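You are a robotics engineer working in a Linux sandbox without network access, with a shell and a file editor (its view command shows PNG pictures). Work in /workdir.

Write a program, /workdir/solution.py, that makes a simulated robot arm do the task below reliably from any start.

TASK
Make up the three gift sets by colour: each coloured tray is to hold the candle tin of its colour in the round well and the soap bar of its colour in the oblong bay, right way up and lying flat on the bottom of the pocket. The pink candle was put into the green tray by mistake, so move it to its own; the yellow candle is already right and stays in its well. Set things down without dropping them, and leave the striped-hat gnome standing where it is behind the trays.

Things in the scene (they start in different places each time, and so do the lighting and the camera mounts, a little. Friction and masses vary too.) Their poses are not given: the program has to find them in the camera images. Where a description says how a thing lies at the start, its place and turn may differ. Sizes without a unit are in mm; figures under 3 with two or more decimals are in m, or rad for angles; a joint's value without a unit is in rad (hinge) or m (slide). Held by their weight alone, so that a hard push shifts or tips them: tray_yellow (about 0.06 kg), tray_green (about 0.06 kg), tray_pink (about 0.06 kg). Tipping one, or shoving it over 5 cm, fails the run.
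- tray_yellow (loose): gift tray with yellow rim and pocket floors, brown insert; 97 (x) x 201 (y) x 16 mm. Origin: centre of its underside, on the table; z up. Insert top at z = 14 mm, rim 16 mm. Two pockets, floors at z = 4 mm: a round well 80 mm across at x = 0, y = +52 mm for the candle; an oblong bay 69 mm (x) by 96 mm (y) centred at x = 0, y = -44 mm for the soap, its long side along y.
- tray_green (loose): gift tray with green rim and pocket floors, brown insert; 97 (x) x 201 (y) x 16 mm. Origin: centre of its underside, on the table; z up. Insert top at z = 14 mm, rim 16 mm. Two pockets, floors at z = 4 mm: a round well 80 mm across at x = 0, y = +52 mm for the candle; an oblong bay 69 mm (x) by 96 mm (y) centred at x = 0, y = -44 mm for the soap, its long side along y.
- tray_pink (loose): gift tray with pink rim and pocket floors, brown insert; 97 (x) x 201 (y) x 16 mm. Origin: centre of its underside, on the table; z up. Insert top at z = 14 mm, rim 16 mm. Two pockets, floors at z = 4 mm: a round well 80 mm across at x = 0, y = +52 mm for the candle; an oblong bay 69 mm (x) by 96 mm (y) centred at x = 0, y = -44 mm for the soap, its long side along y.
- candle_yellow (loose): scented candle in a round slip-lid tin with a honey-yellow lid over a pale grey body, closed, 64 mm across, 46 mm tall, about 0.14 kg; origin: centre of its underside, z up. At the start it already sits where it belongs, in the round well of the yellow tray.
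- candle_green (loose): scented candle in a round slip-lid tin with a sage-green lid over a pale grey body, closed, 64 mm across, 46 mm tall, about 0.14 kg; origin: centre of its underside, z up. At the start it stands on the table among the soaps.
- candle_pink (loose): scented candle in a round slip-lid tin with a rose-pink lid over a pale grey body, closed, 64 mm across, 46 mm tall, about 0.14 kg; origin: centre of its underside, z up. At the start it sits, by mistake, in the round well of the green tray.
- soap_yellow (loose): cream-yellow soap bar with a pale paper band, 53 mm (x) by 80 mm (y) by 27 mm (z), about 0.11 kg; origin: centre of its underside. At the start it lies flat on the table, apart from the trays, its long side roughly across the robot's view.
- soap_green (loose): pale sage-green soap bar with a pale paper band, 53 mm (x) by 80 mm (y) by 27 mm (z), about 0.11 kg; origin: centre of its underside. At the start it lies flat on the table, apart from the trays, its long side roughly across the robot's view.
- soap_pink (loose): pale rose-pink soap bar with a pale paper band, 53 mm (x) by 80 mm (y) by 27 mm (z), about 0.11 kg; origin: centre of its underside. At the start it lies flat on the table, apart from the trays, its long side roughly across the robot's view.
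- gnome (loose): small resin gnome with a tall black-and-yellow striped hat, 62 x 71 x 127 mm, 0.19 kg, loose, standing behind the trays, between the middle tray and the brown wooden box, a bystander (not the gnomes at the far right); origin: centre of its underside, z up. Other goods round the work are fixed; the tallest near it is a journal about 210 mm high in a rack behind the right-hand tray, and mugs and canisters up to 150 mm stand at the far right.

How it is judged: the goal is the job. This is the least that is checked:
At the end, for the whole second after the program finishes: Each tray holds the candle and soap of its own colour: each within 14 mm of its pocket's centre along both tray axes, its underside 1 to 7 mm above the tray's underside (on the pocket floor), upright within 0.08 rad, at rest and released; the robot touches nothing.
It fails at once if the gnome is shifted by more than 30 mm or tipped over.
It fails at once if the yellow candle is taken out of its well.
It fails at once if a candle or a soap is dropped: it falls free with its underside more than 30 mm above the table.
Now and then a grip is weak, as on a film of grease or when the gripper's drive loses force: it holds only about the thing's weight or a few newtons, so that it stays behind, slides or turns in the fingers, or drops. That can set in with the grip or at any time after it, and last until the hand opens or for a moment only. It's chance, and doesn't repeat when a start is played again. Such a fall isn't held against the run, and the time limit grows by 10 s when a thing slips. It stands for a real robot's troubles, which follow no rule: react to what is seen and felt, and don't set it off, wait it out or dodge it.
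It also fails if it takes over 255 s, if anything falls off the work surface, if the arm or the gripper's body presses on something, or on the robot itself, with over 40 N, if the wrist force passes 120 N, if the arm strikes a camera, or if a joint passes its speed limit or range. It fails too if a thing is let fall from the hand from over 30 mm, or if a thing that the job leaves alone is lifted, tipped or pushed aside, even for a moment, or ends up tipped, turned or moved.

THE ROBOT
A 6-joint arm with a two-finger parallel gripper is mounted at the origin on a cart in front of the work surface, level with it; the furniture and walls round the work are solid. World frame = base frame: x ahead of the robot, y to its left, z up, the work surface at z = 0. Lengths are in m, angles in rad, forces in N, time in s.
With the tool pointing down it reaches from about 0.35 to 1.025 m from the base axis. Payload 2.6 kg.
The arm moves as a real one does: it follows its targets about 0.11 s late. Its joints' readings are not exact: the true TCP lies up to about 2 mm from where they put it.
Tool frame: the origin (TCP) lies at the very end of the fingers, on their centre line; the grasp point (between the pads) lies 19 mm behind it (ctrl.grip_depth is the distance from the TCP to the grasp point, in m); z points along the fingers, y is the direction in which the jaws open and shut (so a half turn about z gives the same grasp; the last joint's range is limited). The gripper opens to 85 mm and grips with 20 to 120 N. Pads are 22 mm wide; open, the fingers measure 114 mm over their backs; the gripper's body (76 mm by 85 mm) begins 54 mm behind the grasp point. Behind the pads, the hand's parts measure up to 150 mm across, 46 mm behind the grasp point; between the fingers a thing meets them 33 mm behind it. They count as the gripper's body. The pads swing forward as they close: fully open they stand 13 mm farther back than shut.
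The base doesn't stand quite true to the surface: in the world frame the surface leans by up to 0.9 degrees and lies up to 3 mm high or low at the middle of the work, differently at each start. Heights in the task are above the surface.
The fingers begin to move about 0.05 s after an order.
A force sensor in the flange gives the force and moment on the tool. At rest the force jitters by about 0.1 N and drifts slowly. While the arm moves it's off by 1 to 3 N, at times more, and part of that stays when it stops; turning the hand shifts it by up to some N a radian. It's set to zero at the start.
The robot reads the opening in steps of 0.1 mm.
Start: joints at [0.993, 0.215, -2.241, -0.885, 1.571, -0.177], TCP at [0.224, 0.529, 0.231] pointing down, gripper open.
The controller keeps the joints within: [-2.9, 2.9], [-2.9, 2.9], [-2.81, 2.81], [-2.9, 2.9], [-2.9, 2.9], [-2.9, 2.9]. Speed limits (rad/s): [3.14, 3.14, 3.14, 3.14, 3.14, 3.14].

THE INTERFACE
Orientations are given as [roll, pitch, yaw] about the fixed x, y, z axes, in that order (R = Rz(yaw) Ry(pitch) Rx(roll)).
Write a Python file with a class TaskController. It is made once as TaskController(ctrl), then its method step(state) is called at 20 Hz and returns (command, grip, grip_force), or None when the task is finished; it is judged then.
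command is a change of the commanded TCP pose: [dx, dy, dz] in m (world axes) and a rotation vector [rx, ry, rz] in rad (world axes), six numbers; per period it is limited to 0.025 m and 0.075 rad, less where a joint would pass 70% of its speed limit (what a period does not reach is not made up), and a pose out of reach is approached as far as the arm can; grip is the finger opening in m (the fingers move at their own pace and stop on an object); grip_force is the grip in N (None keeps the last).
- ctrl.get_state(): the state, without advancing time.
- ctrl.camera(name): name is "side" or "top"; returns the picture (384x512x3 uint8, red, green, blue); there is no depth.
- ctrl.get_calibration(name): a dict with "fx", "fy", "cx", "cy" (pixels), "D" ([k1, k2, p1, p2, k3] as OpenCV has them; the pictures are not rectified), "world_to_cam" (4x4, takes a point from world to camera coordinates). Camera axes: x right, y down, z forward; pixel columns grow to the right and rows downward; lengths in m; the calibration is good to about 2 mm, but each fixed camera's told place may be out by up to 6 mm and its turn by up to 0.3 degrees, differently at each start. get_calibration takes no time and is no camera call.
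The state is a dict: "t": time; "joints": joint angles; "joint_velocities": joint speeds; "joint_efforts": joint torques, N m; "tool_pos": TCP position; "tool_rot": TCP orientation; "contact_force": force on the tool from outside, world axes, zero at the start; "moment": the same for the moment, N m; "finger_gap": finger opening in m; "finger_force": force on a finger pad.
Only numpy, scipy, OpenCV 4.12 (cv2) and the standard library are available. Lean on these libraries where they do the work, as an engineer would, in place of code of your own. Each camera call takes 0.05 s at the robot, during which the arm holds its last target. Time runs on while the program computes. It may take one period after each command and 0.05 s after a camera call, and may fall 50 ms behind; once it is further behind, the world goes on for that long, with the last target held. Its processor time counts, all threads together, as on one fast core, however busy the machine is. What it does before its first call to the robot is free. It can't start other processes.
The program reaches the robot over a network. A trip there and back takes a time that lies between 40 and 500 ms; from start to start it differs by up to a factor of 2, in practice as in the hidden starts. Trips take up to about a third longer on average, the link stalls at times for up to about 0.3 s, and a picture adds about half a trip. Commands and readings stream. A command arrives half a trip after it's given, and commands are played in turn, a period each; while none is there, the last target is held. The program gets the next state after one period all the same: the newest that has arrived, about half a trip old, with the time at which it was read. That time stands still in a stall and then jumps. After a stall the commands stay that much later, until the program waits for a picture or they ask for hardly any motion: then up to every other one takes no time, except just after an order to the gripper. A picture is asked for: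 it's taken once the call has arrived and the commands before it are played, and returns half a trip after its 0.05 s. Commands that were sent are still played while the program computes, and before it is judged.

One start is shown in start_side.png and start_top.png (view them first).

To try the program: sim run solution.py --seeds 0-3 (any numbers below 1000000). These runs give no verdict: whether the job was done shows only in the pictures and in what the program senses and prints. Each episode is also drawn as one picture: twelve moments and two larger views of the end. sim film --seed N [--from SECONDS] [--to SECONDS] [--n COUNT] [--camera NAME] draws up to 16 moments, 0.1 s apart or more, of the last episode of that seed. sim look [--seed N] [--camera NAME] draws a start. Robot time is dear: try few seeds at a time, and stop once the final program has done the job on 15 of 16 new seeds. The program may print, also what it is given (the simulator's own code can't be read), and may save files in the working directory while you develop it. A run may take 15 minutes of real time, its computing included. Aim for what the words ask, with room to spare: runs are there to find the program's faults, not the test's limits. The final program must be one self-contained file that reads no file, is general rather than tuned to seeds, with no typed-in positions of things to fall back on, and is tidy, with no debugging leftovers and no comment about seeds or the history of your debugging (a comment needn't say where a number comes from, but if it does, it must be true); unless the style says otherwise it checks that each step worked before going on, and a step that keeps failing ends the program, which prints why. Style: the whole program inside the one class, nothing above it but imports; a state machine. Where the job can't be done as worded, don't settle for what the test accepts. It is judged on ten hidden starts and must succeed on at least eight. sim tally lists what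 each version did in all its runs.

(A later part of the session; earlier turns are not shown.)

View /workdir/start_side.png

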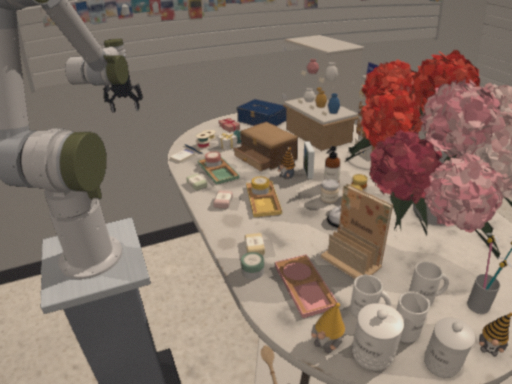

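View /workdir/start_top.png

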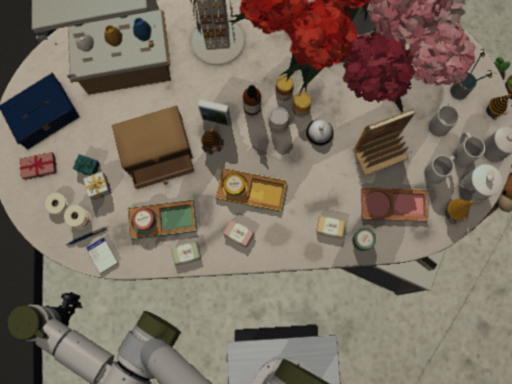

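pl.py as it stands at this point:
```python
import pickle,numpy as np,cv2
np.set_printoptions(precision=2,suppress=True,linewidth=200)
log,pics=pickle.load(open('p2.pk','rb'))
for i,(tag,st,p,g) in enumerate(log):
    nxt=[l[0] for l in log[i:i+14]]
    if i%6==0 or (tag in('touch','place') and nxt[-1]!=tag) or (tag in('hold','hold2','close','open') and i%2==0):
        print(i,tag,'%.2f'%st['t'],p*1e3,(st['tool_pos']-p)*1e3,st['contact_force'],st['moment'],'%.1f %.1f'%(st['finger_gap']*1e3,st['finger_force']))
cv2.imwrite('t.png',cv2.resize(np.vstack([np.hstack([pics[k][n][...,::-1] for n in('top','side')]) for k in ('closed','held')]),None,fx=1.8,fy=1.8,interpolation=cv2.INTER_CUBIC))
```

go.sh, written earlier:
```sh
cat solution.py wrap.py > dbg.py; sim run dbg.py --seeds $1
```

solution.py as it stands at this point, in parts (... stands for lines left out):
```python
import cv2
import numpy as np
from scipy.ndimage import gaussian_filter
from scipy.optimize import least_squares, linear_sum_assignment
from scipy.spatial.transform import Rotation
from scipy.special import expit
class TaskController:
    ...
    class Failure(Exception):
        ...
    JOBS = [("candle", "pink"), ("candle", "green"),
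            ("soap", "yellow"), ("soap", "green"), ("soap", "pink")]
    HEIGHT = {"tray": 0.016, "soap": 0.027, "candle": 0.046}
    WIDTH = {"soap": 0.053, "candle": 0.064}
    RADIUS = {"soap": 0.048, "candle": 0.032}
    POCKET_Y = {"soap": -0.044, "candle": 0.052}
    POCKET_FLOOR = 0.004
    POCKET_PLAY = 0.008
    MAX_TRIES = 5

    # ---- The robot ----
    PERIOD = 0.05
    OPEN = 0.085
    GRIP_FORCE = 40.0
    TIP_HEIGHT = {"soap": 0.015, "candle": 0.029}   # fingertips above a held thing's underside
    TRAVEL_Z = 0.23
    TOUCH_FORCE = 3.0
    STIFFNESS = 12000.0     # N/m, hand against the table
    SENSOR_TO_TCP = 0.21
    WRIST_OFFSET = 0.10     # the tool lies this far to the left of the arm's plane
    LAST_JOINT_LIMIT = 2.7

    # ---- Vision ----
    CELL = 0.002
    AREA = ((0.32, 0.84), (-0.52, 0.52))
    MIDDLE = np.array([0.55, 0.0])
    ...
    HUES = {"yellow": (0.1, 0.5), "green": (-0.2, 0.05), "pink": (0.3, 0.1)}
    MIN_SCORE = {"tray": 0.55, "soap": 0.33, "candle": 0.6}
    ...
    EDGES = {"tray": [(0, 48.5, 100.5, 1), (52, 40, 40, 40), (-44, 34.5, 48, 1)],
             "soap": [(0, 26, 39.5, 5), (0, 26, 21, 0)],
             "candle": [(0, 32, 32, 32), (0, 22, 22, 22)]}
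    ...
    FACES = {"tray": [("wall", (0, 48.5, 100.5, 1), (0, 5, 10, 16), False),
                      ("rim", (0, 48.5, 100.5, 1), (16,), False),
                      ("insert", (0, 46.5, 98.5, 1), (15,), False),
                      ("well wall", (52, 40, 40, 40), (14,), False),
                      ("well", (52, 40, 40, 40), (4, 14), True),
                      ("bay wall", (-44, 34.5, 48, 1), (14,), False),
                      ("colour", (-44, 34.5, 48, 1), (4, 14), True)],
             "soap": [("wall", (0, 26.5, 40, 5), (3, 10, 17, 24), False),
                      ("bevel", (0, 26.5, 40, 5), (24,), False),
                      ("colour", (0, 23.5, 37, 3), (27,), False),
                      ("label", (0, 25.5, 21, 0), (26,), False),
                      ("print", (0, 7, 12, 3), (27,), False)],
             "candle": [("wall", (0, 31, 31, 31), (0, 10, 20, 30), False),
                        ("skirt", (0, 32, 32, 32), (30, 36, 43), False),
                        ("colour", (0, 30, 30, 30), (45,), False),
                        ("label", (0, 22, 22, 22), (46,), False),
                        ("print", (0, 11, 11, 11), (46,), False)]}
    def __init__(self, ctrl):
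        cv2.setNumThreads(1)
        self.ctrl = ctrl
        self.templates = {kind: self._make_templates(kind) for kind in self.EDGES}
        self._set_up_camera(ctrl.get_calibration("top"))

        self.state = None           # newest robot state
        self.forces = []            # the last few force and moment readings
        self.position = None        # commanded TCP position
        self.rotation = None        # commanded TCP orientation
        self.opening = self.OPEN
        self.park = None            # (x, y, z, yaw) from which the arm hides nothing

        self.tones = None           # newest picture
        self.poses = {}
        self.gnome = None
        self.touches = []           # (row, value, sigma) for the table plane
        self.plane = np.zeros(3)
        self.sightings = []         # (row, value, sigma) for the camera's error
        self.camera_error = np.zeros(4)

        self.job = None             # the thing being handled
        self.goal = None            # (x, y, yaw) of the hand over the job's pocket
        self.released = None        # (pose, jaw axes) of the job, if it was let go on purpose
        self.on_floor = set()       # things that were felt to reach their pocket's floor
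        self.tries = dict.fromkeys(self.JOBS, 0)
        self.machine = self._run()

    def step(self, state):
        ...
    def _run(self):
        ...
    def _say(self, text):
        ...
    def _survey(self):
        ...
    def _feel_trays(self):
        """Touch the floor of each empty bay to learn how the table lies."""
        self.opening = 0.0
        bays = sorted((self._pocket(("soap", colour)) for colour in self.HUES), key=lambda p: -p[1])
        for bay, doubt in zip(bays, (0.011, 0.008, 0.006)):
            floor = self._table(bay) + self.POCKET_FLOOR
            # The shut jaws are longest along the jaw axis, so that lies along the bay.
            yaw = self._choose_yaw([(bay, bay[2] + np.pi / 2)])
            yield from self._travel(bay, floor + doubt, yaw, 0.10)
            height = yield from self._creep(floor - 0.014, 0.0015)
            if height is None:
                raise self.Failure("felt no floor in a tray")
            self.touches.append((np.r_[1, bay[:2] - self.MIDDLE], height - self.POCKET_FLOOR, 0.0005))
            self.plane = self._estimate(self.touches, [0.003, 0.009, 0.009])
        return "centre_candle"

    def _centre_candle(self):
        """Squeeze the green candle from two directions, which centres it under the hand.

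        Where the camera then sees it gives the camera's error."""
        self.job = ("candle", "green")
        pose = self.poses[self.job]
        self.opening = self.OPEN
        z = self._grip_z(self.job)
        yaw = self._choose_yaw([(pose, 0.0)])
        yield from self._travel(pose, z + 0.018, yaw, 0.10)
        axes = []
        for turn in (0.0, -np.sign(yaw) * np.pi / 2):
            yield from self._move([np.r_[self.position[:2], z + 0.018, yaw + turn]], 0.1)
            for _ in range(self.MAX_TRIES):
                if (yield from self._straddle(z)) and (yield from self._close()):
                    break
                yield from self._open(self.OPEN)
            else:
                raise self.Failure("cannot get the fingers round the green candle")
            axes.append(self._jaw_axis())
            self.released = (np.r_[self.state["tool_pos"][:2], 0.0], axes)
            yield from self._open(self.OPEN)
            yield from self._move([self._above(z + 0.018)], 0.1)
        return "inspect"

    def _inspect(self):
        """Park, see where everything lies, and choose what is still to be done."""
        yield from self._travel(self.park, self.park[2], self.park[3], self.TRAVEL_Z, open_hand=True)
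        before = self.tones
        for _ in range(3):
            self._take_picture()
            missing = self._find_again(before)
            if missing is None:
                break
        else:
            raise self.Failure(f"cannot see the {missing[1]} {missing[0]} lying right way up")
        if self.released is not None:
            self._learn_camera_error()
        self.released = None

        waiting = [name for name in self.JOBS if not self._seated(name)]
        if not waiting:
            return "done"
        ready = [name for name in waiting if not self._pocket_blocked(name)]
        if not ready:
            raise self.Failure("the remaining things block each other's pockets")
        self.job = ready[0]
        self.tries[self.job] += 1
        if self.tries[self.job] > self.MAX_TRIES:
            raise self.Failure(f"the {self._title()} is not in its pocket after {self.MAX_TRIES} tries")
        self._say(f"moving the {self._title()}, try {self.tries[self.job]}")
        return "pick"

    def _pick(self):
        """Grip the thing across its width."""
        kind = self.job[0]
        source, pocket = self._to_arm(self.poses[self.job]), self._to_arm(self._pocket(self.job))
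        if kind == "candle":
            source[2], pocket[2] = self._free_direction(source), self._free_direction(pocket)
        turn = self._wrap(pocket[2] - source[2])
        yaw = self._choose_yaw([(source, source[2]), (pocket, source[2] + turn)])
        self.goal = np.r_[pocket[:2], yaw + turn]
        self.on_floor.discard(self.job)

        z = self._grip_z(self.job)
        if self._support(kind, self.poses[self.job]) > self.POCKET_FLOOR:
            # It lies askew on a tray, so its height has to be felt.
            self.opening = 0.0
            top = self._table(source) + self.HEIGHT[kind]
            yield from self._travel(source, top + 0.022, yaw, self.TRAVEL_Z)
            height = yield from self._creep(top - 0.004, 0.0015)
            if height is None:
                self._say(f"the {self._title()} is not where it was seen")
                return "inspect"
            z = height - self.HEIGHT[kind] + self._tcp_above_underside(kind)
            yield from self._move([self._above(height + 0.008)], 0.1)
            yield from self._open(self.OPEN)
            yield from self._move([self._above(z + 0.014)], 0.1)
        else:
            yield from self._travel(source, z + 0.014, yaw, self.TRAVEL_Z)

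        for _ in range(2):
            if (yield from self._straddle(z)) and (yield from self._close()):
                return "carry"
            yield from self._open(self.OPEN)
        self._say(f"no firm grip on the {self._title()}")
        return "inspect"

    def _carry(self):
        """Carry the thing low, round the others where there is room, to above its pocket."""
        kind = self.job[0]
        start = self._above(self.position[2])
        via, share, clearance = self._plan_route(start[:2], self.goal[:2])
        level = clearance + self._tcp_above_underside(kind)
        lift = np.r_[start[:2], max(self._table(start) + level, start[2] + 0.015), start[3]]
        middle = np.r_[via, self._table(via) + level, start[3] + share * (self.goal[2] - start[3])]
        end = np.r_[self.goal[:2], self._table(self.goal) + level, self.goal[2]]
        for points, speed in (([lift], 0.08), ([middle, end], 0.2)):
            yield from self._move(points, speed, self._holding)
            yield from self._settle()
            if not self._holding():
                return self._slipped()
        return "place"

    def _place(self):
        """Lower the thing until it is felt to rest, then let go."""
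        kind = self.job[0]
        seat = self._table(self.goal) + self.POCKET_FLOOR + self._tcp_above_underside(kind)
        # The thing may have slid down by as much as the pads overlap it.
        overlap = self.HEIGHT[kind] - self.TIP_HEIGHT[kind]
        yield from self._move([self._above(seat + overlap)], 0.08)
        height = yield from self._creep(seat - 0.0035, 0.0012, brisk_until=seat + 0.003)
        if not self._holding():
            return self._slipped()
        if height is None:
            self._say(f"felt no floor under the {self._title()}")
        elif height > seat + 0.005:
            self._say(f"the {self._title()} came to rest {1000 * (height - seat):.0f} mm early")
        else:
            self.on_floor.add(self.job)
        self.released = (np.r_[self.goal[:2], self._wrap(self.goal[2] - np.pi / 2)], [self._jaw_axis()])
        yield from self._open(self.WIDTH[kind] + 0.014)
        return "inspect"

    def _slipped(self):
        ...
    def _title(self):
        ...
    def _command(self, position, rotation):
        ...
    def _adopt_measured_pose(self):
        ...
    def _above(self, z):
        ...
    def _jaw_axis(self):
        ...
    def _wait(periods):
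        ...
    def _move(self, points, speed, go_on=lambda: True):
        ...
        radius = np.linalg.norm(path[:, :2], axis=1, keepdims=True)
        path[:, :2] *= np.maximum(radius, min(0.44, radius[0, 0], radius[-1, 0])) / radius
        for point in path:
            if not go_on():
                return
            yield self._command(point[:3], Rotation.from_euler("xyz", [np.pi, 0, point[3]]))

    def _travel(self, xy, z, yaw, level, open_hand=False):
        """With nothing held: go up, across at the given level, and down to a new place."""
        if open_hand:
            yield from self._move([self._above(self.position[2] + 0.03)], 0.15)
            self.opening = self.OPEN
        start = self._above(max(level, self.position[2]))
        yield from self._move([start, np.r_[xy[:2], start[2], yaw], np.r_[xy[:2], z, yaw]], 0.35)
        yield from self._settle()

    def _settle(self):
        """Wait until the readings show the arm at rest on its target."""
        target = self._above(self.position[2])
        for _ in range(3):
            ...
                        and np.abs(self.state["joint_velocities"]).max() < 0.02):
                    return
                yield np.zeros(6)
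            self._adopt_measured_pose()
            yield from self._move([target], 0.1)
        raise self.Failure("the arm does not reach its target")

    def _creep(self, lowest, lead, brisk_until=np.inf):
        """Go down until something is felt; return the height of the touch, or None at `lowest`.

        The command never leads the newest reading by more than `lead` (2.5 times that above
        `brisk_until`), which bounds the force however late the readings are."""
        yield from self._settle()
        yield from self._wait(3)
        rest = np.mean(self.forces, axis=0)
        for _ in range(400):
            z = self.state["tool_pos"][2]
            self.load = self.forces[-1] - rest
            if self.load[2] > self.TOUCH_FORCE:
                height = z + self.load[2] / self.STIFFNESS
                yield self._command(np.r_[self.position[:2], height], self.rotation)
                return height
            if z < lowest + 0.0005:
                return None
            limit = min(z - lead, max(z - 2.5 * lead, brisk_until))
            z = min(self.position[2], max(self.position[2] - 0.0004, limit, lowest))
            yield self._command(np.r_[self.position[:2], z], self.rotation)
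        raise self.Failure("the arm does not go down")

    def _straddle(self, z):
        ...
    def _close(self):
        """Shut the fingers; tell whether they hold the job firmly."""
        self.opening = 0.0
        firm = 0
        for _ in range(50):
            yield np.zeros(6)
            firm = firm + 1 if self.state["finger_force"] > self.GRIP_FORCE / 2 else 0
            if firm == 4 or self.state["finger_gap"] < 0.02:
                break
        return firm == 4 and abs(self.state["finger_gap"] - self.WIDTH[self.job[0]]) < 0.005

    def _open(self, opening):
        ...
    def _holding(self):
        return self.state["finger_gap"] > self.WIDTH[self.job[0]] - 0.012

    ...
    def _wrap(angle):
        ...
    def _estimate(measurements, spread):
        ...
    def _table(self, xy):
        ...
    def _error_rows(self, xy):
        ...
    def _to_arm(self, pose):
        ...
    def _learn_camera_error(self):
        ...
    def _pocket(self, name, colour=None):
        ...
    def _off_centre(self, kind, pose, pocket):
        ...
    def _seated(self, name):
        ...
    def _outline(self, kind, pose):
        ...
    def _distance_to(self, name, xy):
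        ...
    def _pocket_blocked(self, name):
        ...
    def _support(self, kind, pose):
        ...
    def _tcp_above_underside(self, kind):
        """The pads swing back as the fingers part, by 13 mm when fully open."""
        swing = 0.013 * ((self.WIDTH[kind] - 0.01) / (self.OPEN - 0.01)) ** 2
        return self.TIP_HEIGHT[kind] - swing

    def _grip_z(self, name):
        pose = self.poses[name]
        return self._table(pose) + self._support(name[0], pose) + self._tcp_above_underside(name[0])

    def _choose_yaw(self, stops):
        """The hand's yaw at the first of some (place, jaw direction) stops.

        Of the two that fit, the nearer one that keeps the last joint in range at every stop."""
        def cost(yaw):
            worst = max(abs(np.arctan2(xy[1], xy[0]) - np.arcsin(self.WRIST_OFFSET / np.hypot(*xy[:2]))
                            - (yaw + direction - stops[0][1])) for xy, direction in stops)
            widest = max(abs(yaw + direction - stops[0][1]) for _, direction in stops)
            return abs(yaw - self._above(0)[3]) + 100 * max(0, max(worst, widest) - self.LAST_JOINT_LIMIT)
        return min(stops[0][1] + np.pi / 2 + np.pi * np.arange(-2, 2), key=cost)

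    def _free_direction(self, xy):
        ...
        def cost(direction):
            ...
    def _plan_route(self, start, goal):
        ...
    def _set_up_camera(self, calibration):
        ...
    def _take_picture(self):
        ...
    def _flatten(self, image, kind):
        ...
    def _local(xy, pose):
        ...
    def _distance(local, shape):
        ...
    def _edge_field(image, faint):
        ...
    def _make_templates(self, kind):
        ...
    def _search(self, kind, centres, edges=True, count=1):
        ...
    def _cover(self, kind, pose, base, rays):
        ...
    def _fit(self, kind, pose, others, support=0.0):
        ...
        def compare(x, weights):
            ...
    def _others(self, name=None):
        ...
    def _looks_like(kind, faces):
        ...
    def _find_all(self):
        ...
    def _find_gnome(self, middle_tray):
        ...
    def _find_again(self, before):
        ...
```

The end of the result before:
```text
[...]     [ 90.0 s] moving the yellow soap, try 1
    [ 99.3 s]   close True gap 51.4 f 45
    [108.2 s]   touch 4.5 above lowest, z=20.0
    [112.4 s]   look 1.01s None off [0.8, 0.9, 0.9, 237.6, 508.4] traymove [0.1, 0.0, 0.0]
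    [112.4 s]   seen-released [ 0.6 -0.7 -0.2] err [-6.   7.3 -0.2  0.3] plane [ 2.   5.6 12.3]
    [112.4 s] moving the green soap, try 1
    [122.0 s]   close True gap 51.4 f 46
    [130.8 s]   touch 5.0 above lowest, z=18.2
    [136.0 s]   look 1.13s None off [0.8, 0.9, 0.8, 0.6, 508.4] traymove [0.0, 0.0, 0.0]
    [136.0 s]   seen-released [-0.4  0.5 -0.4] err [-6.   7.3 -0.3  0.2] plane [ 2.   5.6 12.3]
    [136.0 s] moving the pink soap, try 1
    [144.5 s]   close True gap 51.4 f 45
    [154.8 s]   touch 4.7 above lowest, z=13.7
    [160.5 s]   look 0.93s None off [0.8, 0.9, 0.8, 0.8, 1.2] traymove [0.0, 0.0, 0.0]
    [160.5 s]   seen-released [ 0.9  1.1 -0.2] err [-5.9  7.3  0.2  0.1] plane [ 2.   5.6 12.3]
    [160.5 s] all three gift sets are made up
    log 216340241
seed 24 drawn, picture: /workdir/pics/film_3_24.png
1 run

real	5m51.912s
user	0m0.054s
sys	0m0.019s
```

```bash
cd /workdir; cat > pl.py <<'E'
import pickle,numpy as np,sys
np.set_printoptions(precision=2,suppress=True,linewidth=200)
d=pickle.load(open('runs/%s.pk'%sys.argv[1],'rb'));a,b,n=map(float,sys.argv[2:5])
for i,(tag,st,p,g) in enumerate(d['log']):
    if a<=st['t']<=b and i%n==0: print(tag,'%.2f'%st['t'],p*1e3,st['tool_pos']*1e3,st['contact_force'],st['moment'],'%.0f %.1f %.1f'%(g*1e3,st['finger_gap']*1e3,st['finger_force']))
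E
python3 pl.py 216340241 49 63.5 3; python3 pl.py 216340241 23 25 3
```

View /workdir/pics/film_3_24.png

```text
 49.15 [648.04  48.95 102.14] [606.75  96.76 229.98] [-1.53 -0.88  0.26] [-0.02 -0.01 -0.01] 85 84.9 0.0
 49.23 [648.04  48.95  59.74] [624.86  77.17 227.66] [ 0.38 -2.96  1.39] [-0.08 -0.08 -0.  ] 85 84.9 0.0
 49.23 [648.04  48.95  44.31] [624.86  77.17 227.66] [ 0.38 -2.96  1.39] [-0.08 -0.08 -0.  ] 85 84.9 0.0
 49.58 [648.04  48.95  43.44] [646.94  50.66 140.69] [ 0.25 -0.45 -5.1 ] [-0.01 -0.03  0.  ] 85 84.9 0.0
 49.69 [648.04  48.95  43.44] [646.92  50.97 134.26] [-1.49 -0.5  -1.32] [ 0.01  0.05 -0.01] 85 84.9 0.0
 49.89 [648.04  48.95  43.44] [651.52  50.24  91.93] [ 0.72 -0.21 -1.41] [-0.03  0.05  0.01] 85 85.1 0.0
 50.05 [648.04  48.95  43.44] [647.37  50.45  51.48] [ 0.06 -1.39 -1.73] [-0.03  0.01  0.02] 85 85.1 0.0
 50.18 [648.04  48.95  43.44] [647.4   50.49  43.72] [ 0.19 -0.9  -0.47] [-0.01 -0.01  0.01] 85 85.1 0.0
 50.35 [648.04  48.95  43.44] [648.54  49.75  44.74] [-0.31 -0.64 -0.34] [-0.01  0.   -0.  ] 85 85.1 0.0
 50.48 [648.04  48.95  43.44] [648.72  49.34  44.91] [ 0.37 -1.27 -0.07] [-0.01 -0.02  0.01] 85 85.1 0.0
creep 50.64 [648.04  48.95  43.44] [648.52  49.09  44.3 ] [-0.03 -0.84 -0.29] [-0.  0. -0.] 85 85.1 0.0
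creep 50.79 [648.04  48.95  43.04] [648.35  49.05  43.83] [-0.31 -0.74 -0.21] [-0.    0.01 -0.  ] 85 85.1 0.0
creep 50.90 [648.04  48.95  41.84] [648.29  49.04  43.69] [-0.03 -0.59  0.02] [-0.   -0.   -0.01] 85 85.1 0.0
creep 51.08 [648.04  48.95  40.64] [648.26  49.04  43.62] [ 0.01 -0.78 -0.14] [ 0.    0.   -0.01] 85 85.1 0.0
creep 51.25 [648.04  48.95  40.59] [648.26  49.04  43.59] [-0.12 -0.78 -0.48] [-0.   -0.   -0.01] 85 85.1 0.0
creep 51.38 [648.04  48.95  39.82] [648.17  49.04  42.82] [-0.26 -0.6  -0.19] [ 0.   -0.01  0.  ] 85 85.1 0.0
creep 51.54 [648.04  48.95  38.62] [647.9   49.07  41.37] [ 0.11 -0.42 -0.13] [-0.   -0.01 -0.01] 85 85.1 0.0
creep 51.64 [648.04  48.95  37.5 ] [647.67  49.09  40.5 ] [ 0.   -0.23  0.33] [-0.02  0.   -0.01] 85 85.1 0.0
creep 51.83 [648.04  48.95  37.26] [647.77  49.09  40.26] [ 0.27 -0.59  0.45] [-0.02 -0.   -0.  ] 85 85.1 0.0
creep 51.99 [648.04  48.95  36.17] [647.48  49.1   38.92] [-0.4  -0.29  0.64] [-0.03  0.   -0.02] 85 85.1 0.0
creep 52.15 [648.04  48.95  34.97] [647.2   49.12  37.46] [-0.11 -0.8   0.52] [-0.03  0.   -0.01] 85 85.1 0.0
creep 52.27 [648.04  48.95  33.79] [647.03  49.14  36.79] [-0.17 -1.21  0.57] [-0.03  0.   -0.  ] 85 85.1 0.0
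creep 52.44 [648.04  48.95  33.79] [647.95  49.06  36.81] [-0.31 -1.19  0.48] [-0.03 -0.01 -0.01] 85 85.1 0.0
creep 52.58 [648.04  48.95  32.59] [647.85  49.07  35.52] [-0.13 -0.76  0.57] [-0.02 -0.   -0.01] 85 85.1 0.0
creep 52.75 [648.04  48.95  31.39] [647.91  49.07  34.19] [ 0.11 -0.88  0.39] [-0.02 -0.01 -0.01] 85 85.1 0.0
creep 52.90 [648.04  48.95  30.61] [647.86  49.08  33.65] [-0.4  -1.05  0.56] [-0.02  0.01 -0.01] 85 85.1 0.0
creep 53.04 [648.04  48.95  30.21] [647.88  49.07  33.19] [-0.43 -1.34  0.46] [-0.03  0.   -0.  ] 85 85.1 0.0
creep 53.20 [648.04  48.95  29.44] [648.11  49.05  31.96] [-0.55 -0.92  0.04] [-0.02 -0.   -0.01] 85 85.1 0.0
creep 53.35 [648.04  48.95  29.44] [647.94  49.06  30.73] [-0.07 -1.77  0.32] [-0.03 -0.01 -0.  ] 85 85.1 0.0
creep 53.49 [648.04  48.95  29.44] [647.97  49.07  30.56] [-0.62 -1.24  0.34] [-0.03  0.   -0.01] 85 85.1 0.0
close 53.62 [648.04  48.95  29.44] [647.86  49.07  29.86] [-0.52 -1.32  0.31] [-0.01 -0.   -0.01] 0 85.1 0.0
close 53.79 [648.04  48.95  29.44] [648.    49.08  29.4 ] [-0.56 -0.53  0.13] [ 0.   -0.01 -0.02] 0 85.1 0.0
close 53.93 [648.04  48.95  29.44] [648.12  49.07  29.46] [-0.47 -0.93 -0.23] [-0.    0.01 -0.01] 0 85.1 0.0
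close 54.06 [648.04  48.95  29.44] [648.18  49.04  29.52] [-0.55 -0.65 -0.24] [-0.01 -0.01 -0.02] 0 82.6 0.0
close 54.23 [648.04  48.95  29.44] [648.58  49.06  30.18] [-0.93 -0.57 -2.47] [ 0.02  0.07 -0.01] 0 62.1 43.8
 54.39 [648.04  48.95  29.44] [648.65  48.98  30.07] [-0.02 -1.47  2.09] [-0.08 -0.01 -0.01] 0 62.1 44.0
 54.55 [648.04  48.95  30.75] [648.67  48.97  30.06] [-0.47 -1.04  3.91] [-0.    0.17 -0.01] 0 62.1 44.1
 54.64 [648.04  48.95  37.87] [648.67  48.98  30.07] [-0.66 -1.38  3.46] [-0.03  0.15 -0.01] 0 62.1 44.1
 54.79 [648.04  48.95  49.36] [648.66  48.98  30.06] [-0.45 -1.04  3.8 ] [-0.02  0.16 -0.01] 0 62.1 44.1
 55.00 [648.04  48.95  58.51] [648.66  48.98  30.07] [-0.63 -1.2   3.54] [-0.03  0.16 -0.02] 0 62.1 44.1
 55.13 [648.04  48.95  61.31] [647.6   48.96  30.17] [-0.   -1.43 -1.16] [-0.02 -0.06 -0.01] 0 62.1 43.7
 55.25 [648.04  48.95  61.39] [647.8   49.07  37.04] [-0.73 -0.26 -1.93] [ 0.02 -0.01 -0.02] 0 62.1 43.8
 55.44 [648.04  48.95  61.39] [648.31  49.01  52.47] [-0.74 -0.68 -1.  ] [-0.01  0.02 -0.01] 0 62.1 43.8
 55.57 [648.04  48.95  61.39] [648.81  49.05  60.  ] [-0.44 -0.38 -1.57] [ 0.04 -0.01 -0.01] 0 62.1 43.8
 55.73 [647.96  48.78  61.39] [648.08  49.09  61.51] [-1.   -0.78 -1.74] [ 0.01 -0.   -0.03] 0 62.1 43.8
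 55.90 [645.13  42.3   61.29] [647.91  49.1   61.36] [-0.93 -1.17 -1.42] [ 0.01 -0.01 -0.02] 0 62.1 43.8
 56.03 [635.96  21.29  60.98] [647.87  49.09  61.32] [-0.72 -1.15 -1.77] [ 0.01 -0.01 -0.02] 0 62.1 43.8
 56.19 [624.02  -6.03  60.58] [647.85  49.07  61.29] [-0.79 -1.31 -2.11] [ 0.   -0.   -0.02] 0 62.1 43.8
 56.35 [612.02 -33.52  60.17] [645.41  46.82  60.1 ] [-0.7  -0.02 -1.24] [ 0.08 -0.05 -0.01] 0 62.1 43.8
 56.48 [600.01 -61.    59.77] [640.25  35.27  59.79] [-0.12 -0.   -1.84] [ 0.05 -0.03  0.01] 0 62.1 43.8
 56.64 [588.   -88.49  59.36] [629.65   8.15  60.37] [-0.18  0.1  -1.76] [ 0.   -0.02  0.  ] 0 62.1 43.8
 56.80 [ 575.99 -115.98   58.95] [617.03 -21.36  60.1 ] [-0.04 -0.27 -2.1 ] [ 0.   -0.01  0.01] 0 62.1 43.8
 56.93 [ 563.98 -143.47   58.55] [606.42 -45.9   59.88] [-0.33 -0.55 -1.67] [ 0.01 -0.01  0.01] 0 62.1 43.8
 57.10 [ 551.98 -170.96   58.14] [593.14 -76.46  59.57] [-0.47 -0.28 -2.15] [ 0.   -0.01 -0.01] 0 62.1 43.8
 57.25 [ 540.57 -198.63   57.74] [ 581.17 -103.94   59.26] [-0.83 -1.23 -1.58] [ 0.01 -0.01 -0.  ] 0 62.1 43.8
 57.40 [ 532.65 -225.43   57.36] [ 569.18 -131.41   58.92] [-0.42 -0.45 -1.75] [ 0.02 -0.01 -0.  ] 0 62.1 43.8
 57.53 [ 529.66 -240.96   57.16] [ 558.5  -155.81   58.61] [-0.57 -0.19 -0.71] [-0.01  0.01 -0.01] 0 62.7 23.6
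 57.70 [ 529.26 -243.43   57.12] [ 545.23 -186.35   58.15] [-0.57 -0.96 -1.72] [ 0.01  0.01 -0.02] 0 61.9 43.7
 57.84 [ 529.26 -243.43   57.12] [ 535.43 -212.39   58.3 ] [-0.15  0.34 -2.52] [-0.02 -0.01 -0.01] 0 61.9 43.7
 57.99 [ 529.26 -243.43   57.12] [ 529.92 -234.89   59.86] [-1.12 -1.05 -1.49] [-0.08  0.02 -0.02] 0 61.9 43.7
 58.15 [ 529.26 -243.43   57.12] [ 529.87 -243.54   60.26] [ 0.18 -0.68 -1.28] [-0.03 -0.01  0.  ] 0 61.9 43.7
 58.27 [ 529.26 -243.43   57.12] [ 529.48 -243.14   58.72] [-0.45 -0.27 -1.23] [ 0.01 -0.   -0.02] 0 61.9 43.7
 58.45 [ 529.26 -243.43   57.05] [ 529.31 -243.09   57.61] [-0.55 -0.65 -1.4 ] [-0.02  0.   -0.02] 0 61.9 43.7
 58.60 [ 529.26 -243.43   54.24] [ 529.29 -243.08   57.3 ] [-0.21 -0.66 -0.85] [-0.02 -0.   -0.01] 0 61.9 43.7
 58.73 [ 529.26 -243.43   46.75] [ 529.28 -243.06   57.19] [-0.37 -1.13 -1.27] [-0.01 -0.   -0.02] 0 61.9 43.7
 58.88 [ 529.26 -243.43   42.46] [ 529.29 -243.07   57.15] [-0.52 -0.77 -0.97] [-0.01 -0.01 -0.01] 0 61.9 43.7
creep 59.04 [ 529.26 -243.43   42.12] [ 529.12 -242.94   56.27] [-0.11 -0.69 -0.26] [-0.04 -0.02 -0.01] 0 61.9 43.7
creep 59.17 [ 529.26 -243.43   42.12] [ 528.38 -242.42   51.28] [-0.41  0.05 -0.77] [-0.01  0.   -0.01] 0 61.9 43.7
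creep 59.34 [ 529.26 -243.43   42.12] [ 528.38 -242.5    43.32] [-0.22 -0.51 -2.16] [ 0.01 -0.   -0.01] 0 61.9 43.7
creep 59.45 [ 529.26 -243.43   42.12] [ 528.54 -242.59   41.29] [-0.72 -1.12 -1.64] [-0.   -0.01 -0.01] 0 61.9 43.7
creep 59.63 [ 529.26 -243.43   42.12] [ 529.15 -243.     41.78] [-0.58 -1.05 -1.56] [-0.01 -0.01 -0.02] 0 61.9 43.7
creep 59.78 [ 529.26 -243.43   40.92] [ 529.22 -243.04   41.86] [-0.28 -1.12 -1.75] [ 0.   -0.01 -0.01] 0 61.9 43.7
creep 59.92 [ 529.26 -243.43   39.72] [ 529.23 -243.03   41.87] [-0.23 -1.12 -1.85] [ 0.01 -0.01 -0.01] 0 61.9 43.7
creep 60.08 [ 529.26 -243.43   38.87] [ 529.23 -243.04   41.87] [-0.45 -0.91 -2.01] [ 0.01 -0.01 -0.01] 0 61.9 43.7
creep 60.24 [ 529.26 -243.43   38.85] [ 529.53 -243.26   42.23] [-0.5  -1.06 -2.04] [ 0.01 -0.01 -0.01] 0 61.9 43.7
creep 60.40 [ 529.26 -243.43   38.45] [ 529.25 -243.07   40.89] [-0.76 -0.45 -1.18] [-0.01  0.   -0.02] 0 61.9 43.7
creep 60.54 [ 529.26 -243.43   37.25] [ 529.27 -243.29   39.57] [-0.78 -0.68 -1.14] [-0.01 -0.01 -0.02] 0 61.9 43.7
creep 60.70 [ 529.26 -243.43   36.05] [ 529.19 -243.21   38.84] [-0.67 -0.89 -1.01] [-0.01 -0.   -0.03] 0 61.9 43.7
creep 60.84 [ 529.26 -243.43   35.89] [ 529.25 -243.25   38.9 ] [-1.05 -0.82 -0.85] [-0.01  0.   -0.03] 0 61.9 43.7
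creep 60.98 [ 529.26 -243.43   35.06] [ 529.02 -243.1    37.83] [-0.81 -0.74 -1.27] [-0.01  0.   -0.02] 0 61.9 43.7
creep 61.14 [ 529.26 -243.43   33.86] [ 529.28 -243.28   36.57] [-0.34 -1.26 -1.01] [-0.02 -0.01 -0.01] 0 61.9 43.7
creep 61.29 [ 529.26 -243.43   32.76] [ 529.12 -243.18   35.76] [-0.36 -0.39 -1.55] [-0.   -0.01  0.  ] 0 61.9 43.7
creep 61.43 [ 529.26 -243.43   32.74] [ 529.27 -243.27   35.74] [-0.05 -0.71 -1.8 ] [ 0.   -0.01 -0.01] 0 61.9 43.7
creep 61.60 [ 529.26 -243.43   31.54] [ 529.22 -243.23   34.34] [-0.15 -1.1  -1.35] [-0.01 -0.01 -0.  ] 0 61.9 43.7
creep 61.74 [ 529.26 -243.43   30.34] [ 529.23 -243.23   33.19] [-0.14 -0.73 -1.83] [-0.   -0.01 -0.01] 0 61.9 43.7
creep 61.90 [ 529.26 -243.43   29.77] [ 529.25 -243.23   32.77] [-0.3  -0.51 -0.89] [ 0.01  0.01 -0.  ] 0 61.9 43.8
creep 62.03 [ 529.26 -243.43   29.67] [ 529.35 -243.29   32.67] [-0.96 -0.02  1.04] [ 0.09  0.13 -0.01] 0 61.9 44.0
 62.19 [ 529.26 -243.43   33.05] [ 530.04 -243.78   32.4 ] [-3.98  1.34  8.88] [ 0.39  0.58 -0.01] 78 61.9 44.9
 62.33 [ 529.26 -243.43   33.05] [ 530.64 -244.17   32.25] [-5.95  2.56 14.56] [ 0.6   0.91 -0.  ] 78 61.9 45.5
 62.50 [ 529.26 -243.43   33.05] [ 530.82 -244.31   32.2 ] [-6.41  2.35 15.7 ] [ 0.66  1.03 -0.  ] 78 61.9 45.7
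 62.64 [ 529.26 -243.43   33.05] [ 530.22 -243.87   31.15] [ 0.28 -0.36  0.26] [ 0.01 -0.06 -0.02] 78 67.7 0.0
 62.78 [ 529.26 -243.43   33.86] [ 529.63 -243.51   31.27] [-1.28 -0.02 -0.24] [ 0.01  0.02 -0.02] 78 78.0 0.0
 62.94 [ 529.26 -243.43   42.86] [ 529.95 -243.7    32.46] [-0.58 -0.66  0.04] [ 0.   -0.   -0.03] 78 78.0 0.0
 63.08 [ 529.26 -243.43   57.61] [ 530.1  -243.82   33.15] [-0.3  -0.54 -0.22] [ 0.    0.01 -0.01] 78 78.0 0.0
 63.25 [ 529.26 -243.43   62.91] [ 530.14 -243.86   33.5 ] [ 0.09 -0.37 -0.34] [-0.   -0.01  0.  ] 78 78.0 0.0
 63.39 [ 529.26 -243.43   63.05] [ 529.25 -243.43   35.42] [-0.39 -0.78 -1.61] [ 0.03 -0.01 -0.01] 85 78.0 0.0
creep 23.09 [ 528.52 -346.21    0.66] [ 528.37 -346.06    2.16] [ 1.65  3.18 -0.03] [ 0.02 -0.01 -0.09] 0 0.0 0.0
creep 23.24 [ 528.52 -346.21    0.66] [ 528.41 -346.08    2.21] [2.11 3.26 0.27] [ 0.01 -0.02 -0.1 ] 0 0.0 0.0
creep 23.39 [ 528.52 -346.21    0.3 ] [ 528.4  -346.05    1.8 ] [1.62 3.32 0.45] [ 0.02 -0.   -0.1 ] 0 0.0 0.0
creep 23.55 [ 528.52 -346.21    1.47] [ 528.68 -346.26    1.13] [0.29 4.21 4.12] [ 0.24  0.25 -0.1 ] 0 0.0 1.8
 23.69 [ 528.52 -346.21    3.35] [ 528.72 -346.31    1.12] [0.32 4.54 5.12] [ 0.29  0.28 -0.09] 85 0.0 2.1
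 23.84 [ 528.52 -346.21   24.68] [ 528.73 -346.31    1.11] [-0.09  4.65  6.09] [ 0.35  0.36 -0.09] 85 0.0 2.7
 23.98 [ 528.08 -343.69   68.17] [ 528.86 -346.41    1.03] [-1.57  5.92 11.23] [ 0.64  0.67 -0.08] 85 0.0 5.4
 24.13 [ 524.71 -324.58   95.71] [ 528.71 -347.82    1.44] [0.67 0.24 6.27] [-0.5   0.05 -0.1 ] 85 14.6 3.1
 24.30 [ 518.21 -287.69  100.  ] [ 527.57 -345.99    3.94] [ 2.57  3.08 -3.03] [ 0.01 -0.03 -0.08] 85 39.5 0.0
 24.44 [ 511.13 -247.51  100.  ] [ 528.34 -346.6    33.82] [ 1.95  3.03 -1.32] [ 0.02 -0.04 -0.1 ] 85 60.5 0.0
 24.59 [ 504.05 -207.33  100.  ] [ 528.65 -344.58   79.33] [1.24 0.89 1.24] [-0.1  -0.05 -0.09] 85 81.2 0.0
 24.75 [ 496.96 -167.15  100.  ] [ 523.85 -317.39  100.08] [1.96 0.25 1.65] [-0.06 -0.04 -0.07] 85 84.9 0.0
 24.90 [ 489.88 -126.96  100.  ] [ 515.42 -276.83   99.33] [-0.33  2.27 -0.23] [-0.   -0.02 -0.05] 85 84.9 0.0
```

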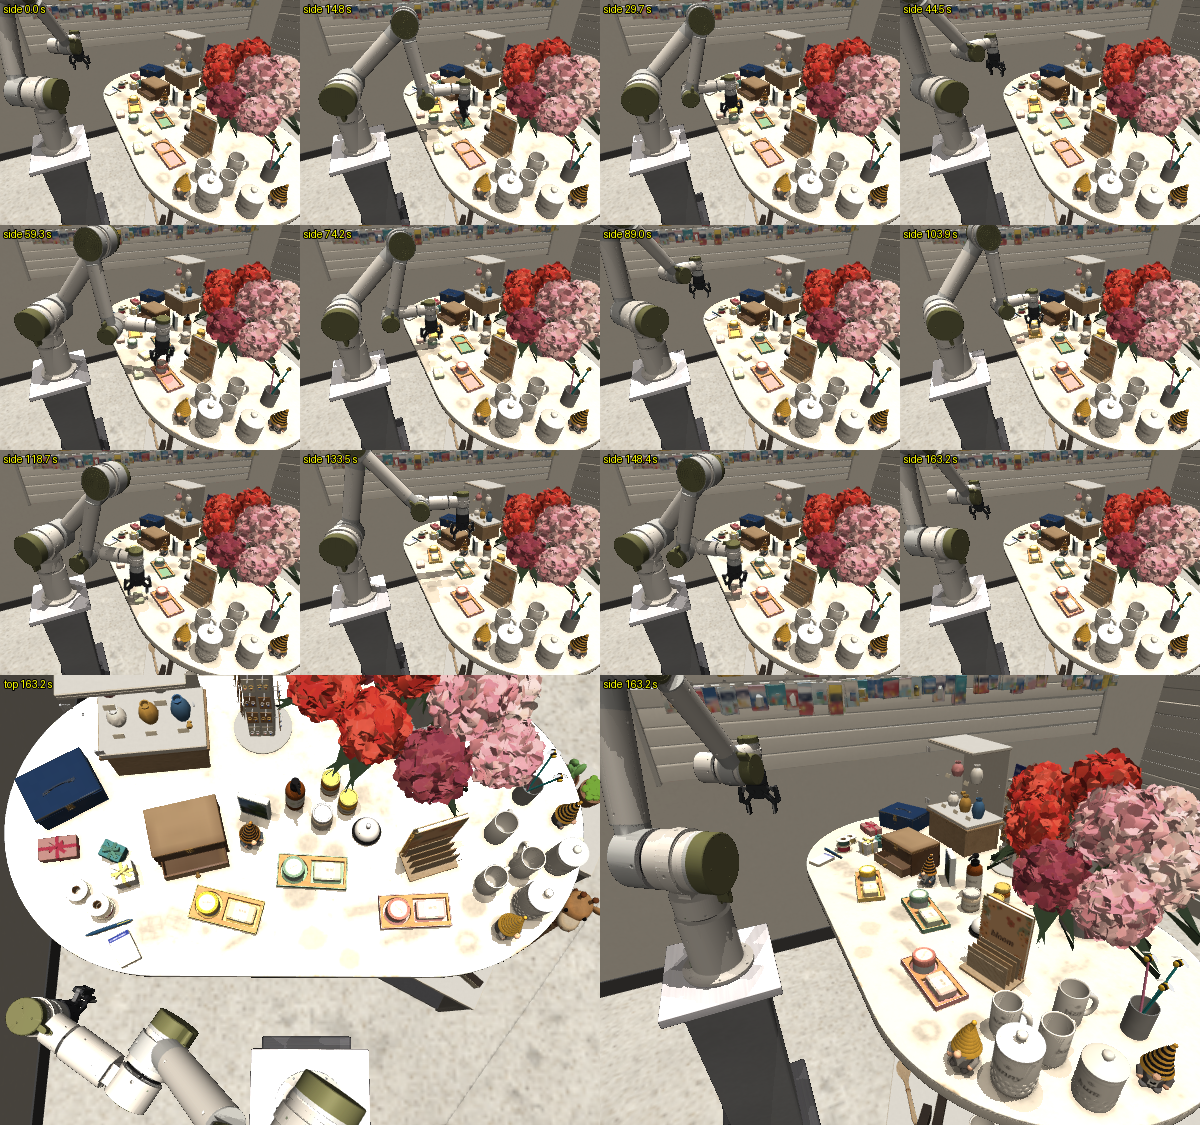

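```bash
cd /workdir; python3 - <<'E'
s=open('solution.py').read()
def rep(a,b):
    global s
    assert s.count(a)==1,(s.count(a),a)
    s=s.replace(a,b)
rep('''        self.opening = 0.0
        bays =''','''        bays =''')
rep("yield from self._travel(bay, floor + doubt, yaw, 0.10)","yield from self._travel(bay, floor + doubt, yaw, 0.0)")
rep('''        self.opening = self.OPEN
        z = self._grip_z(self.job)
        yaw = self._choose_yaw([(pose, 0.0)])
        yield from self._travel(pose, z + 0.018, yaw, 0.10)
''','''        z = self._grip_z(self.job)
        hover = self._hover(z)
        yaw = self._choose_yaw([(pose, 0.0)])
        yield from self._travel(pose, hover, yaw, self.OPEN)
''')
rep("np.r_[self.position[:2], z + 0.018, yaw + turn]","np.r_[self.position[:2], hover, yaw + turn]")
rep("            yield from self._move([self._above(z + 0.018)], 0.1)\n","            yield from self._move([self._above(hover)], 0.1)\n")
rep("self.park[2], self.park[3], self.TRAVEL_Z, open_hand=True)","self.park[2], self.park[3], self.OPEN)")
rep('''            self.opening = 0.0
            top =''','''            top =''')
rep("top + 0.022, yaw, self.TRAVEL_Z)","top + 0.022, yaw, 0.0)")
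rep("self._above(z + 0.014)","self._above(self._hover(z))")
rep("self._travel(source, z + 0.014, yaw, self.TRAVEL_Z)","self._travel(source, self._hover(z), yaw, self.OPEN)")
rep('''    def _travel(self, xy, z, yaw, level, open_hand=False):
        """With nothing held: go up, across at the given level, and down to a new place."""
        if open_hand:
            yield from self._move([self._above(self.position[2] + 0.03)], 0.15)
            self.opening = self.OPEN
        start = self._above(max(level, self.position[2]))
        yield from self._move([start, np.r_[xy[:2], start[2], yaw], np.r_[xy[:2], z, yaw]], 0.35)
''','''    def _travel(self, xy, z, yaw, opening):
        """With nothing held: go up, set the fingers, cross above everything and come down."""
        if self.position[2] < 0.1:
            yield from self._move([self._above(self.position[2] + 0.035)], 0.15)
        self.opening = opening
        yield from self._move([self._above(self.TRAVEL_Z), np.r_[xy[:2], self.TRAVEL_Z, yaw],
                               np.r_[xy[:2], z, yaw]], 0.35)
''')
rep('''        if not self._holding():
            return self._slipped()
        if height is None:
''','''        if height is not None and height > seat + 0.003 and self._holding():
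            # It may have turned in the fingers and touch with one end: press it level.
            height = yield from self._creep(seat - 0.0035, 0.0012, force=8.0)
        if not self._holding():
            return self._slipped()
        if height is None:
''')
rep("def _creep(self, lowest, lead, brisk_until=np.inf):","def _creep(self, lowest, lead, brisk_until=np.inf, force=3.0):")
rep("self.load[2] > self.TOUCH_FORCE","self.load[2] > force")
rep("    TOUCH_FORCE = 3.0\n","    PAD_SWING = 0.013       # how far the fingertips stand back when fully open\n")
rep('''        self.position = None        # commanded''','''        self.load = None            # force and moment that the last creep ran into
        self.position = None        # commanded''')
rep('''self.state["finger_gap"] > self.WIDTH[self.job[0]] - 0.012''','''self.state["finger_gap"] > 0.02''')
rep('''firm == 4 or self.state["finger_gap"] < 0.02:''','''firm == 4 or not self._holding():''')
rep('''        """The pads swing back as the fingers part, by 13 mm when fully open."""
        swing = 0.013 *''','''        """Where the TCP is when a thing is held; the fingertips swing back as they part."""
        swing = self.PAD_SWING *''')
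rep('''    def _choose_yaw(''','''    def _hover(self, grip_z):
        """The TCP height at which the open fingertips are just clear above the job."""
        kind = self.job[0]
        return grip_z - self._tcp_above_underside(kind) + self.HEIGHT[kind] - self.PAD_SWING + 0.007

    def _choose_yaw(''')
open('solution.py','w').write(s)
E
time sh go.sh 88-91
```

```text
seed 88: ran (181.54 s, 4.87 s of it while the program computed)
  peaks (forces smoothed over 0.04 s; joint_speed as a share of its limit): {'wrist_N': 13.74, 'joint_speed': 0.6}
  printed:
    [ 11.1 s]   touch 17.9 above lowest, z=7.9
    [ 19.8 s]   touch 13.2 above lowest, z=5.3
    [ 27.8 s]   touch 13.3 above lowest, z=2.0
    [ 38.2 s]   close True gap 61.9 f 44
    [ 47.7 s]   close True gap 61.7 f 44
    [ 54.1 s]   look 1.22s None off [305.8, 295.9, 642.6, 155.5, 171.7] traymove [1.4, 0.4, 0.9]
    [ 54.1 s]   seen-released [6.  5.8 0. ] err [ 5.9  5.7  0.  -0.2] plane [1.5 1.6 8.8]
    [ 54.1 s] moving the pink candle, try 1
    [ 64.6 s]   close True gap 62.1 f 44
    [ 75.2 s]   touch 4.4 above lowest, z=31.8
    [ 79.5 s]   look 1.00s None off [2.0, 295.9, 642.7, 155.5, 171.5] traymove [0.0, 0.0, 0.1]
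    [ 79.5 s]   seen-released [ 1.8  0.2 -0. ] err [ 6.7  5.5 -1.8  0.3] plane [1.5 1.6 8.8]
    [ 79.5 s] moving the green candle, try 1
    [ 91.0 s]   close True gap 61.9 f 44
    [101.8 s]   touch 3.8 above lowest, z=28.5
    [106.8 s]   look 0.99s None off [2.0, 0.5, 642.6, 155.5, 171.5] traymove [0.0, 0.1, 0.0]
    [106.8 s]   seen-released [-0.1 -0.6  0.1] err [ 6.6  5.5 -1.8  0.2] plane [1.5 1.6 8.8]
    [106.8 s] moving the yellow soap, try 1
    [114.7 s]   close True gap 51.4 f 45
    [126.6 s]   touch 4.2 above lowest, z=13.4
    [132.6 s]   look 0.99s None off [2.0, 0.5, 2.5, 155.5, 171.5] traymove [0.1, 0.0, 0.0]
    [132.6 s]   seen-released [-0.9  2.4  0.4] err [ 6.5  5.5 -2.2  0.1] plane [1.5 1.6 8.8]
    [132.6 s] moving the green soap, try 1
    [141.5 s]   close True gap 51.4 f 46
    [150.6 s]   touch 4.2 above lowest, z=16.6
    [155.8 s]   look 1.11s None off [2.0, 0.5, 2.5, 0.2, 171.5] traymove [0.0, 0.1, 0.0]
    [155.8 s]   seen-released [-0.1  0.   0.2] err [ 6.5  5.5 -2.3  0.1] plane [1.5 1.6 8.8]
    [155.8 s] moving the pink soap, try 1
    [164.4 s]   close True gap 51.4 f 46
    [174.2 s]   touch 3.8 above lowest, z=18.8
    [178.6 s]   look 0.88s None off [2.0, 0.5, 2.6, 0.4, 1.2] traymove [0.0, 0.0, 0.1]
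    [178.6 s]   seen-released [-0.2  0.5  1.4] err [ 6.5  5.5 -2.2  0.1] plane [1.5 1.6 8.8]
    [178.6 s] all three gift sets are made up
    log 216776860
seed 89: ran (190.34 s, 4.74 s of it while the program computed)
  peaks (forces smoothed over 0.04 s; joint_speed as a share of its limit): {'wrist_N': 10.52, 'joint_speed': 0.59}
  printed:
    [ 10.6 s]   touch 21.0 above lowest, z=11.0
    [ 19.8 s]   touch 13.4 above lowest, z=6.1
    [ 27.5 s]   touch 14.4 above lowest, z=3.5
    [ 38.5 s]   close True gap 61.9 f 44
    [ 48.6 s]   close True gap 61.9 f 44
    [ 54.8 s]   look 1.17s None off [408.6, 284.7, 467.8, 171.5, 121.2] traymove [0.9, 0.1, 1.7]
    [ 54.8 s]   seen-released [-0.3  0.8  0. ] err [-0.3  0.8 -0.  -0. ] plane [ 3.5 -3.1 10.9]
    [ 54.8 s] moving the pink candle, try 1
    [ 65.6 s]   close True gap 61.7 f 44
    [ 77.7 s]   touch 4.5 above lowest, z=35.1
    [ 82.1 s]   look 1.00s None off [1.8, 284.8, 467.9, 171.6, 120.9] traymove [0.0, 0.1, 0.2]
    [ 82.1 s]   seen-released [ 1.7 -0.3  0. ] err [ 0.5  0.6 -1.7  0.3] plane [ 3.5 -3.1 10.9]
    [ 82.1 s] moving the green candle, try 1
    [ 93.6 s]   close True gap 61.9 f 45
    [104.7 s]   touch 4.2 above lowest, z=30.2
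    [110.0 s]   look 1.02s None off [1.8, 1.0, 467.8, 171.4, 120.9] traymove [0.0, 0.1, 0.0]
    [110.0 s]   seen-released [-0.7 -0.8  0.1] err [ 0.2  0.5 -1.9 -0.2] plane [ 3.5 -3.1 10.9]
    [110.0 s] moving the yellow soap, try 1
    [119.0 s]   close True gap 51.4 f 45
    [132.3 s]   touch 4.0 above lowest, z=14.7
    [138.4 s]   look 1.01s None off [1.8, 0.9, 1.8, 171.5, 120.9] traymove [0.1, 0.0, 0.0]
    [138.4 s]   seen-released [-1.7  0.3  0.3] err [ 0.1  0.4 -2.4 -0.3] plane [ 3.5 -3.1 10.9]
    [138.4 s] moving the green soap, try 1
    [147.9 s]   close True gap 51.4 f 46
    [158.3 s]   touch 3.9 above lowest, z=17.2
    [163.8 s]   look 0.93s None off [1.9, 1.0, 1.6, 1.7, 120.9] traymove [0.0, 0.1, 0.0]
    [163.8 s]   seen-released [-1.  -1.4  0.5] err [-0.   0.2 -2.6 -0.6] plane [ 3.5 -3.1 10.9]
    [163.8 s] moving the pink soap, try 1
    [172.7 s]   close True gap 51.4 f 45
    [182.7 s]   touch 4.0 above lowest, z=22.1
    [187.3 s]   look 0.95s None off [1.9, 1.0, 1.6, 1.8, 0.9] traymove [0.0, 0.0, 0.2]
    [187.3 s]   seen-released [0.7 0.2 0.5] err [ 0.   0.1 -2.7 -0.7] plane [ 3.5 -3.1 10.9]
    [187.3 s] all three gift sets are made up
    log 216776867
seed 90: ran (176.02 s, 4.29 s of it while the program computed)
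  peaks (forces smoothed over 0.04 s; joint_speed as a share of its limit): {'wrist_N': 14.32, 'joint_speed': 0.64}
  printed:
    [ 11.7 s]   touch 15.1 above lowest, z=5.1
    [ 18.4 s]   touch 16.7 above lowest, z=7.5
    [ 26.1 s]   touch 13.3 above lowest, z=8.4
    [ 35.8 s]   close True gap 61.7 f 44
    [ 44.7 s]   close True gap 62.0 f 44
    [ 50.6 s]   look 1.05s None off [554.8, 155.7, 287.2, 278.2, 140.7] traymove [0.5, 0.8, 0.1]
    [ 50.6 s]   seen-released [ 4.9 -5.2  0. ] err [ 4.9 -5.1  0.1  0. ] plane [ 2.4  6.5 -5.8]
    [ 50.6 s] moving the pink candle, try 1
    [ 61.0 s]   close True gap 62.0 f 44
    [ 72.3 s]   touch 4.8 above lowest, z=28.2
    [ 76.6 s]   look 1.04s None off [0.6, 155.7, 287.3, 278.2, 140.5] traymove [0.0, 0.1, 0.2]
    [ 76.6 s]   seen-released [ 0.5 -0.1 -0. ] err [ 5.1 -5.1 -0.4  0.2] plane [ 2.4  6.5 -5.8]
    [ 76.6 s] moving the green candle, try 1
    [ 86.6 s]   close True gap 61.7 f 44
    [ 96.1 s]   touch 4.6 above lowest, z=31.1
    [101.7 s]   look 1.01s None off [0.6, 0.4, 287.3, 278.1, 140.5] traymove [0.0, 0.1, 0.0]
    [101.7 s]   seen-released [ 0.  -0.3  0. ] err [ 5.1 -5.1 -0.3  0.2] plane [ 2.4  6.5 -5.8]
    [101.7 s] moving the yellow soap, try 1
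    [110.0 s]   close True gap 51.4 f 46
    [121.9 s]   touch 1.5 above lowest, z=16.0
    [127.0 s]   look 0.96s None off [0.6, 0.4, 2.3, 278.1, 140.4] traymove [0.1, 0.0, 0.0]
    [127.0 s]   seen-released [-2.   0.1  0.4] err [ 4.9 -5.3 -0.5 -0.4] plane [ 2.4  6.5 -5.8]
    [127.0 s] moving the green soap, try 1
    [135.9 s]   close True gap 51.4 f 45
    [146.1 s]   touch 4.3 above lowest, z=19.9
    [152.0 s]   look 0.92s None off [0.6, 0.5, 2.3, 2.2, 140.6] traymove [0.0, 0.1, 0.0]
    [152.0 s]   seen-released [-2.1  0.2  0.3] err [ 4.8 -5.5 -1.  -0.4] plane [ 2.4  6.5 -5.8]
    [152.0 s] moving the pink soap, try 1
    [160.4 s]   close True gap 51.4 f 46
    [168.9 s]   touch 4.2 above lowest, z=16.6
    [173.3 s]   look 0.98s None off [0.7, 0.5, 2.2, 2.2, 1.3] traymove [0.0, 0.0, 0.4]
    [173.3 s]   seen-released [0.2 0.1 0.6] err [ 4.9 -5.5 -1.  -0.5] plane [ 2.4  6.5 -5.8]
    [173.3 s] all three gift sets are made up
    log 216776864
seed 91: ran (188.64 s, 5.61 s of it while the program computed)
  peaks (forces smoothed over 0.04 s; joint_speed as a share of its limit): {'wrist_N': 14.11, 'joint_speed': 0.58}
  printed:
    [ 12.9 s]   touch 12.3 above lowest, z=2.3
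    [ 20.3 s]   touch 15.5 above lowest, z=4.3
    [ 27.1 s]   touch 14.8 above lowest, z=7.2
    [ 36.9 s]   close True gap 61.6 f 44
    [ 45.7 s]   close True gap 62.1 f 44
    [ 51.8 s]   look 1.01s None off [369.0, 358.5, 120.3, 157.4, 423.2] traymove [0.9, 0.7, 0.4]
    [ 51.8 s]   seen-released [-1.3  5.   0. ] err [-1.3  4.9 -0.1 -0.1] plane [-0.1  0.3 -8.2]
    [ 51.8 s] moving the pink candle, try 1
    [ 61.3 s]   close True gap 62.0 f 44
    [ 71.4 s]   touch 4.4 above lowest, z=29.6
    [ 77.0 s]   look 0.95s None off [0.2, 358.6, 120.3, 157.4, 423.3] traymove [0.0, 0.0, 0.1]
    [ 77.0 s]   seen-released [ 0.  -0.1  0. ] err [-1.3  4.9 -0.1 -0.1] plane [-0.1  0.3 -8.2]
    [ 77.0 s] moving the green candle, try 1
    [ 87.4 s]   close True gap 61.6 f 45
    [ 97.7 s]   touch 4.1 above lowest, z=26.4
    [102.4 s]   look 0.89s None off [0.3, 0.5, 120.3, 157.4, 423.2] traymove [0.0, 0.1, 0.0]
    [102.4 s]   seen-released [ 0.4 -0.1  0. ] err [-1.1  4.8 -0.5  0.1] plane [-0.1  0.3 -8.2]
    [102.4 s] moving the yellow soap, try 1
    [110.5 s]   close True gap 51.4 f 45
    [119.2 s]   touch 4.0 above lowest, z=13.6
    [123.6 s]   look 0.93s None off [0.3, 0.5, 0.6, 157.4, 423.3] traymove [0.1, 0.0, 0.0]
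    [123.6 s]   seen-released [-0.3  0.4  0.4] err [-1.1  4.8 -0.4  0.1] plane [-0.1  0.3 -8.2]
    [123.6 s] moving the green soap, try 1
    [132.2 s]   close True gap 51.4 f 46
    [140.7 s]   touch 4.0 above lowest, z=15.5
    [145.8 s]   look 0.89s None off [0.3, 0.5, 0.6, 0.5, 423.3] traymove [0.0, 0.0, 0.0]
    [145.8 s]   seen-released [0.  0.4 0.1] err [-1.1  4.9 -0.4  0.1] plane [-0.1  0.3 -8.2]
    [145.8 s] moving the pink soap, try 1
    [154.0 s]   close True gap 51.4 f 45
    [155.8 s] the pink soap slipped from the fingers
    [159.7 s]   look 1.97s None off [0.3, 0.5, 0.6, 0.5, 422.9] traymove [0.0, 0.0, 0.0]
    [159.7 s] moving the pink soap, try 2
    [168.4 s]   close True gap 51.4 f 45
    [179.9 s]   touch 4.2 above lowest, z=18.7
    [185.8 s]   look 0.95s None off [0.3, 0.5, 0.6, 0.5, 1.8] traymove [0.0, 0.0, 0.0]
    [185.8 s]   seen-released [ 0.4  1.6 -0.5] err [-1.1  4.9 -0.4  0.1] plane [-0.1  0.3 -8.2]
    [185.8 s] all three gift sets are made up
    log 216776898
seed 88 drawn, picture: /workdir/pics/film_7_88.png
seed 89 drawn, picture: /workdir/pics/film_7_89.png
seed 90 drawn, picture: /workdir/pics/film_7_90.png
seed 91 drawn, picture: /workdir/pics/film_7_91.png
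4 run

real	5m44.803s
user	0m0.055s
sys	0m0.034s
```

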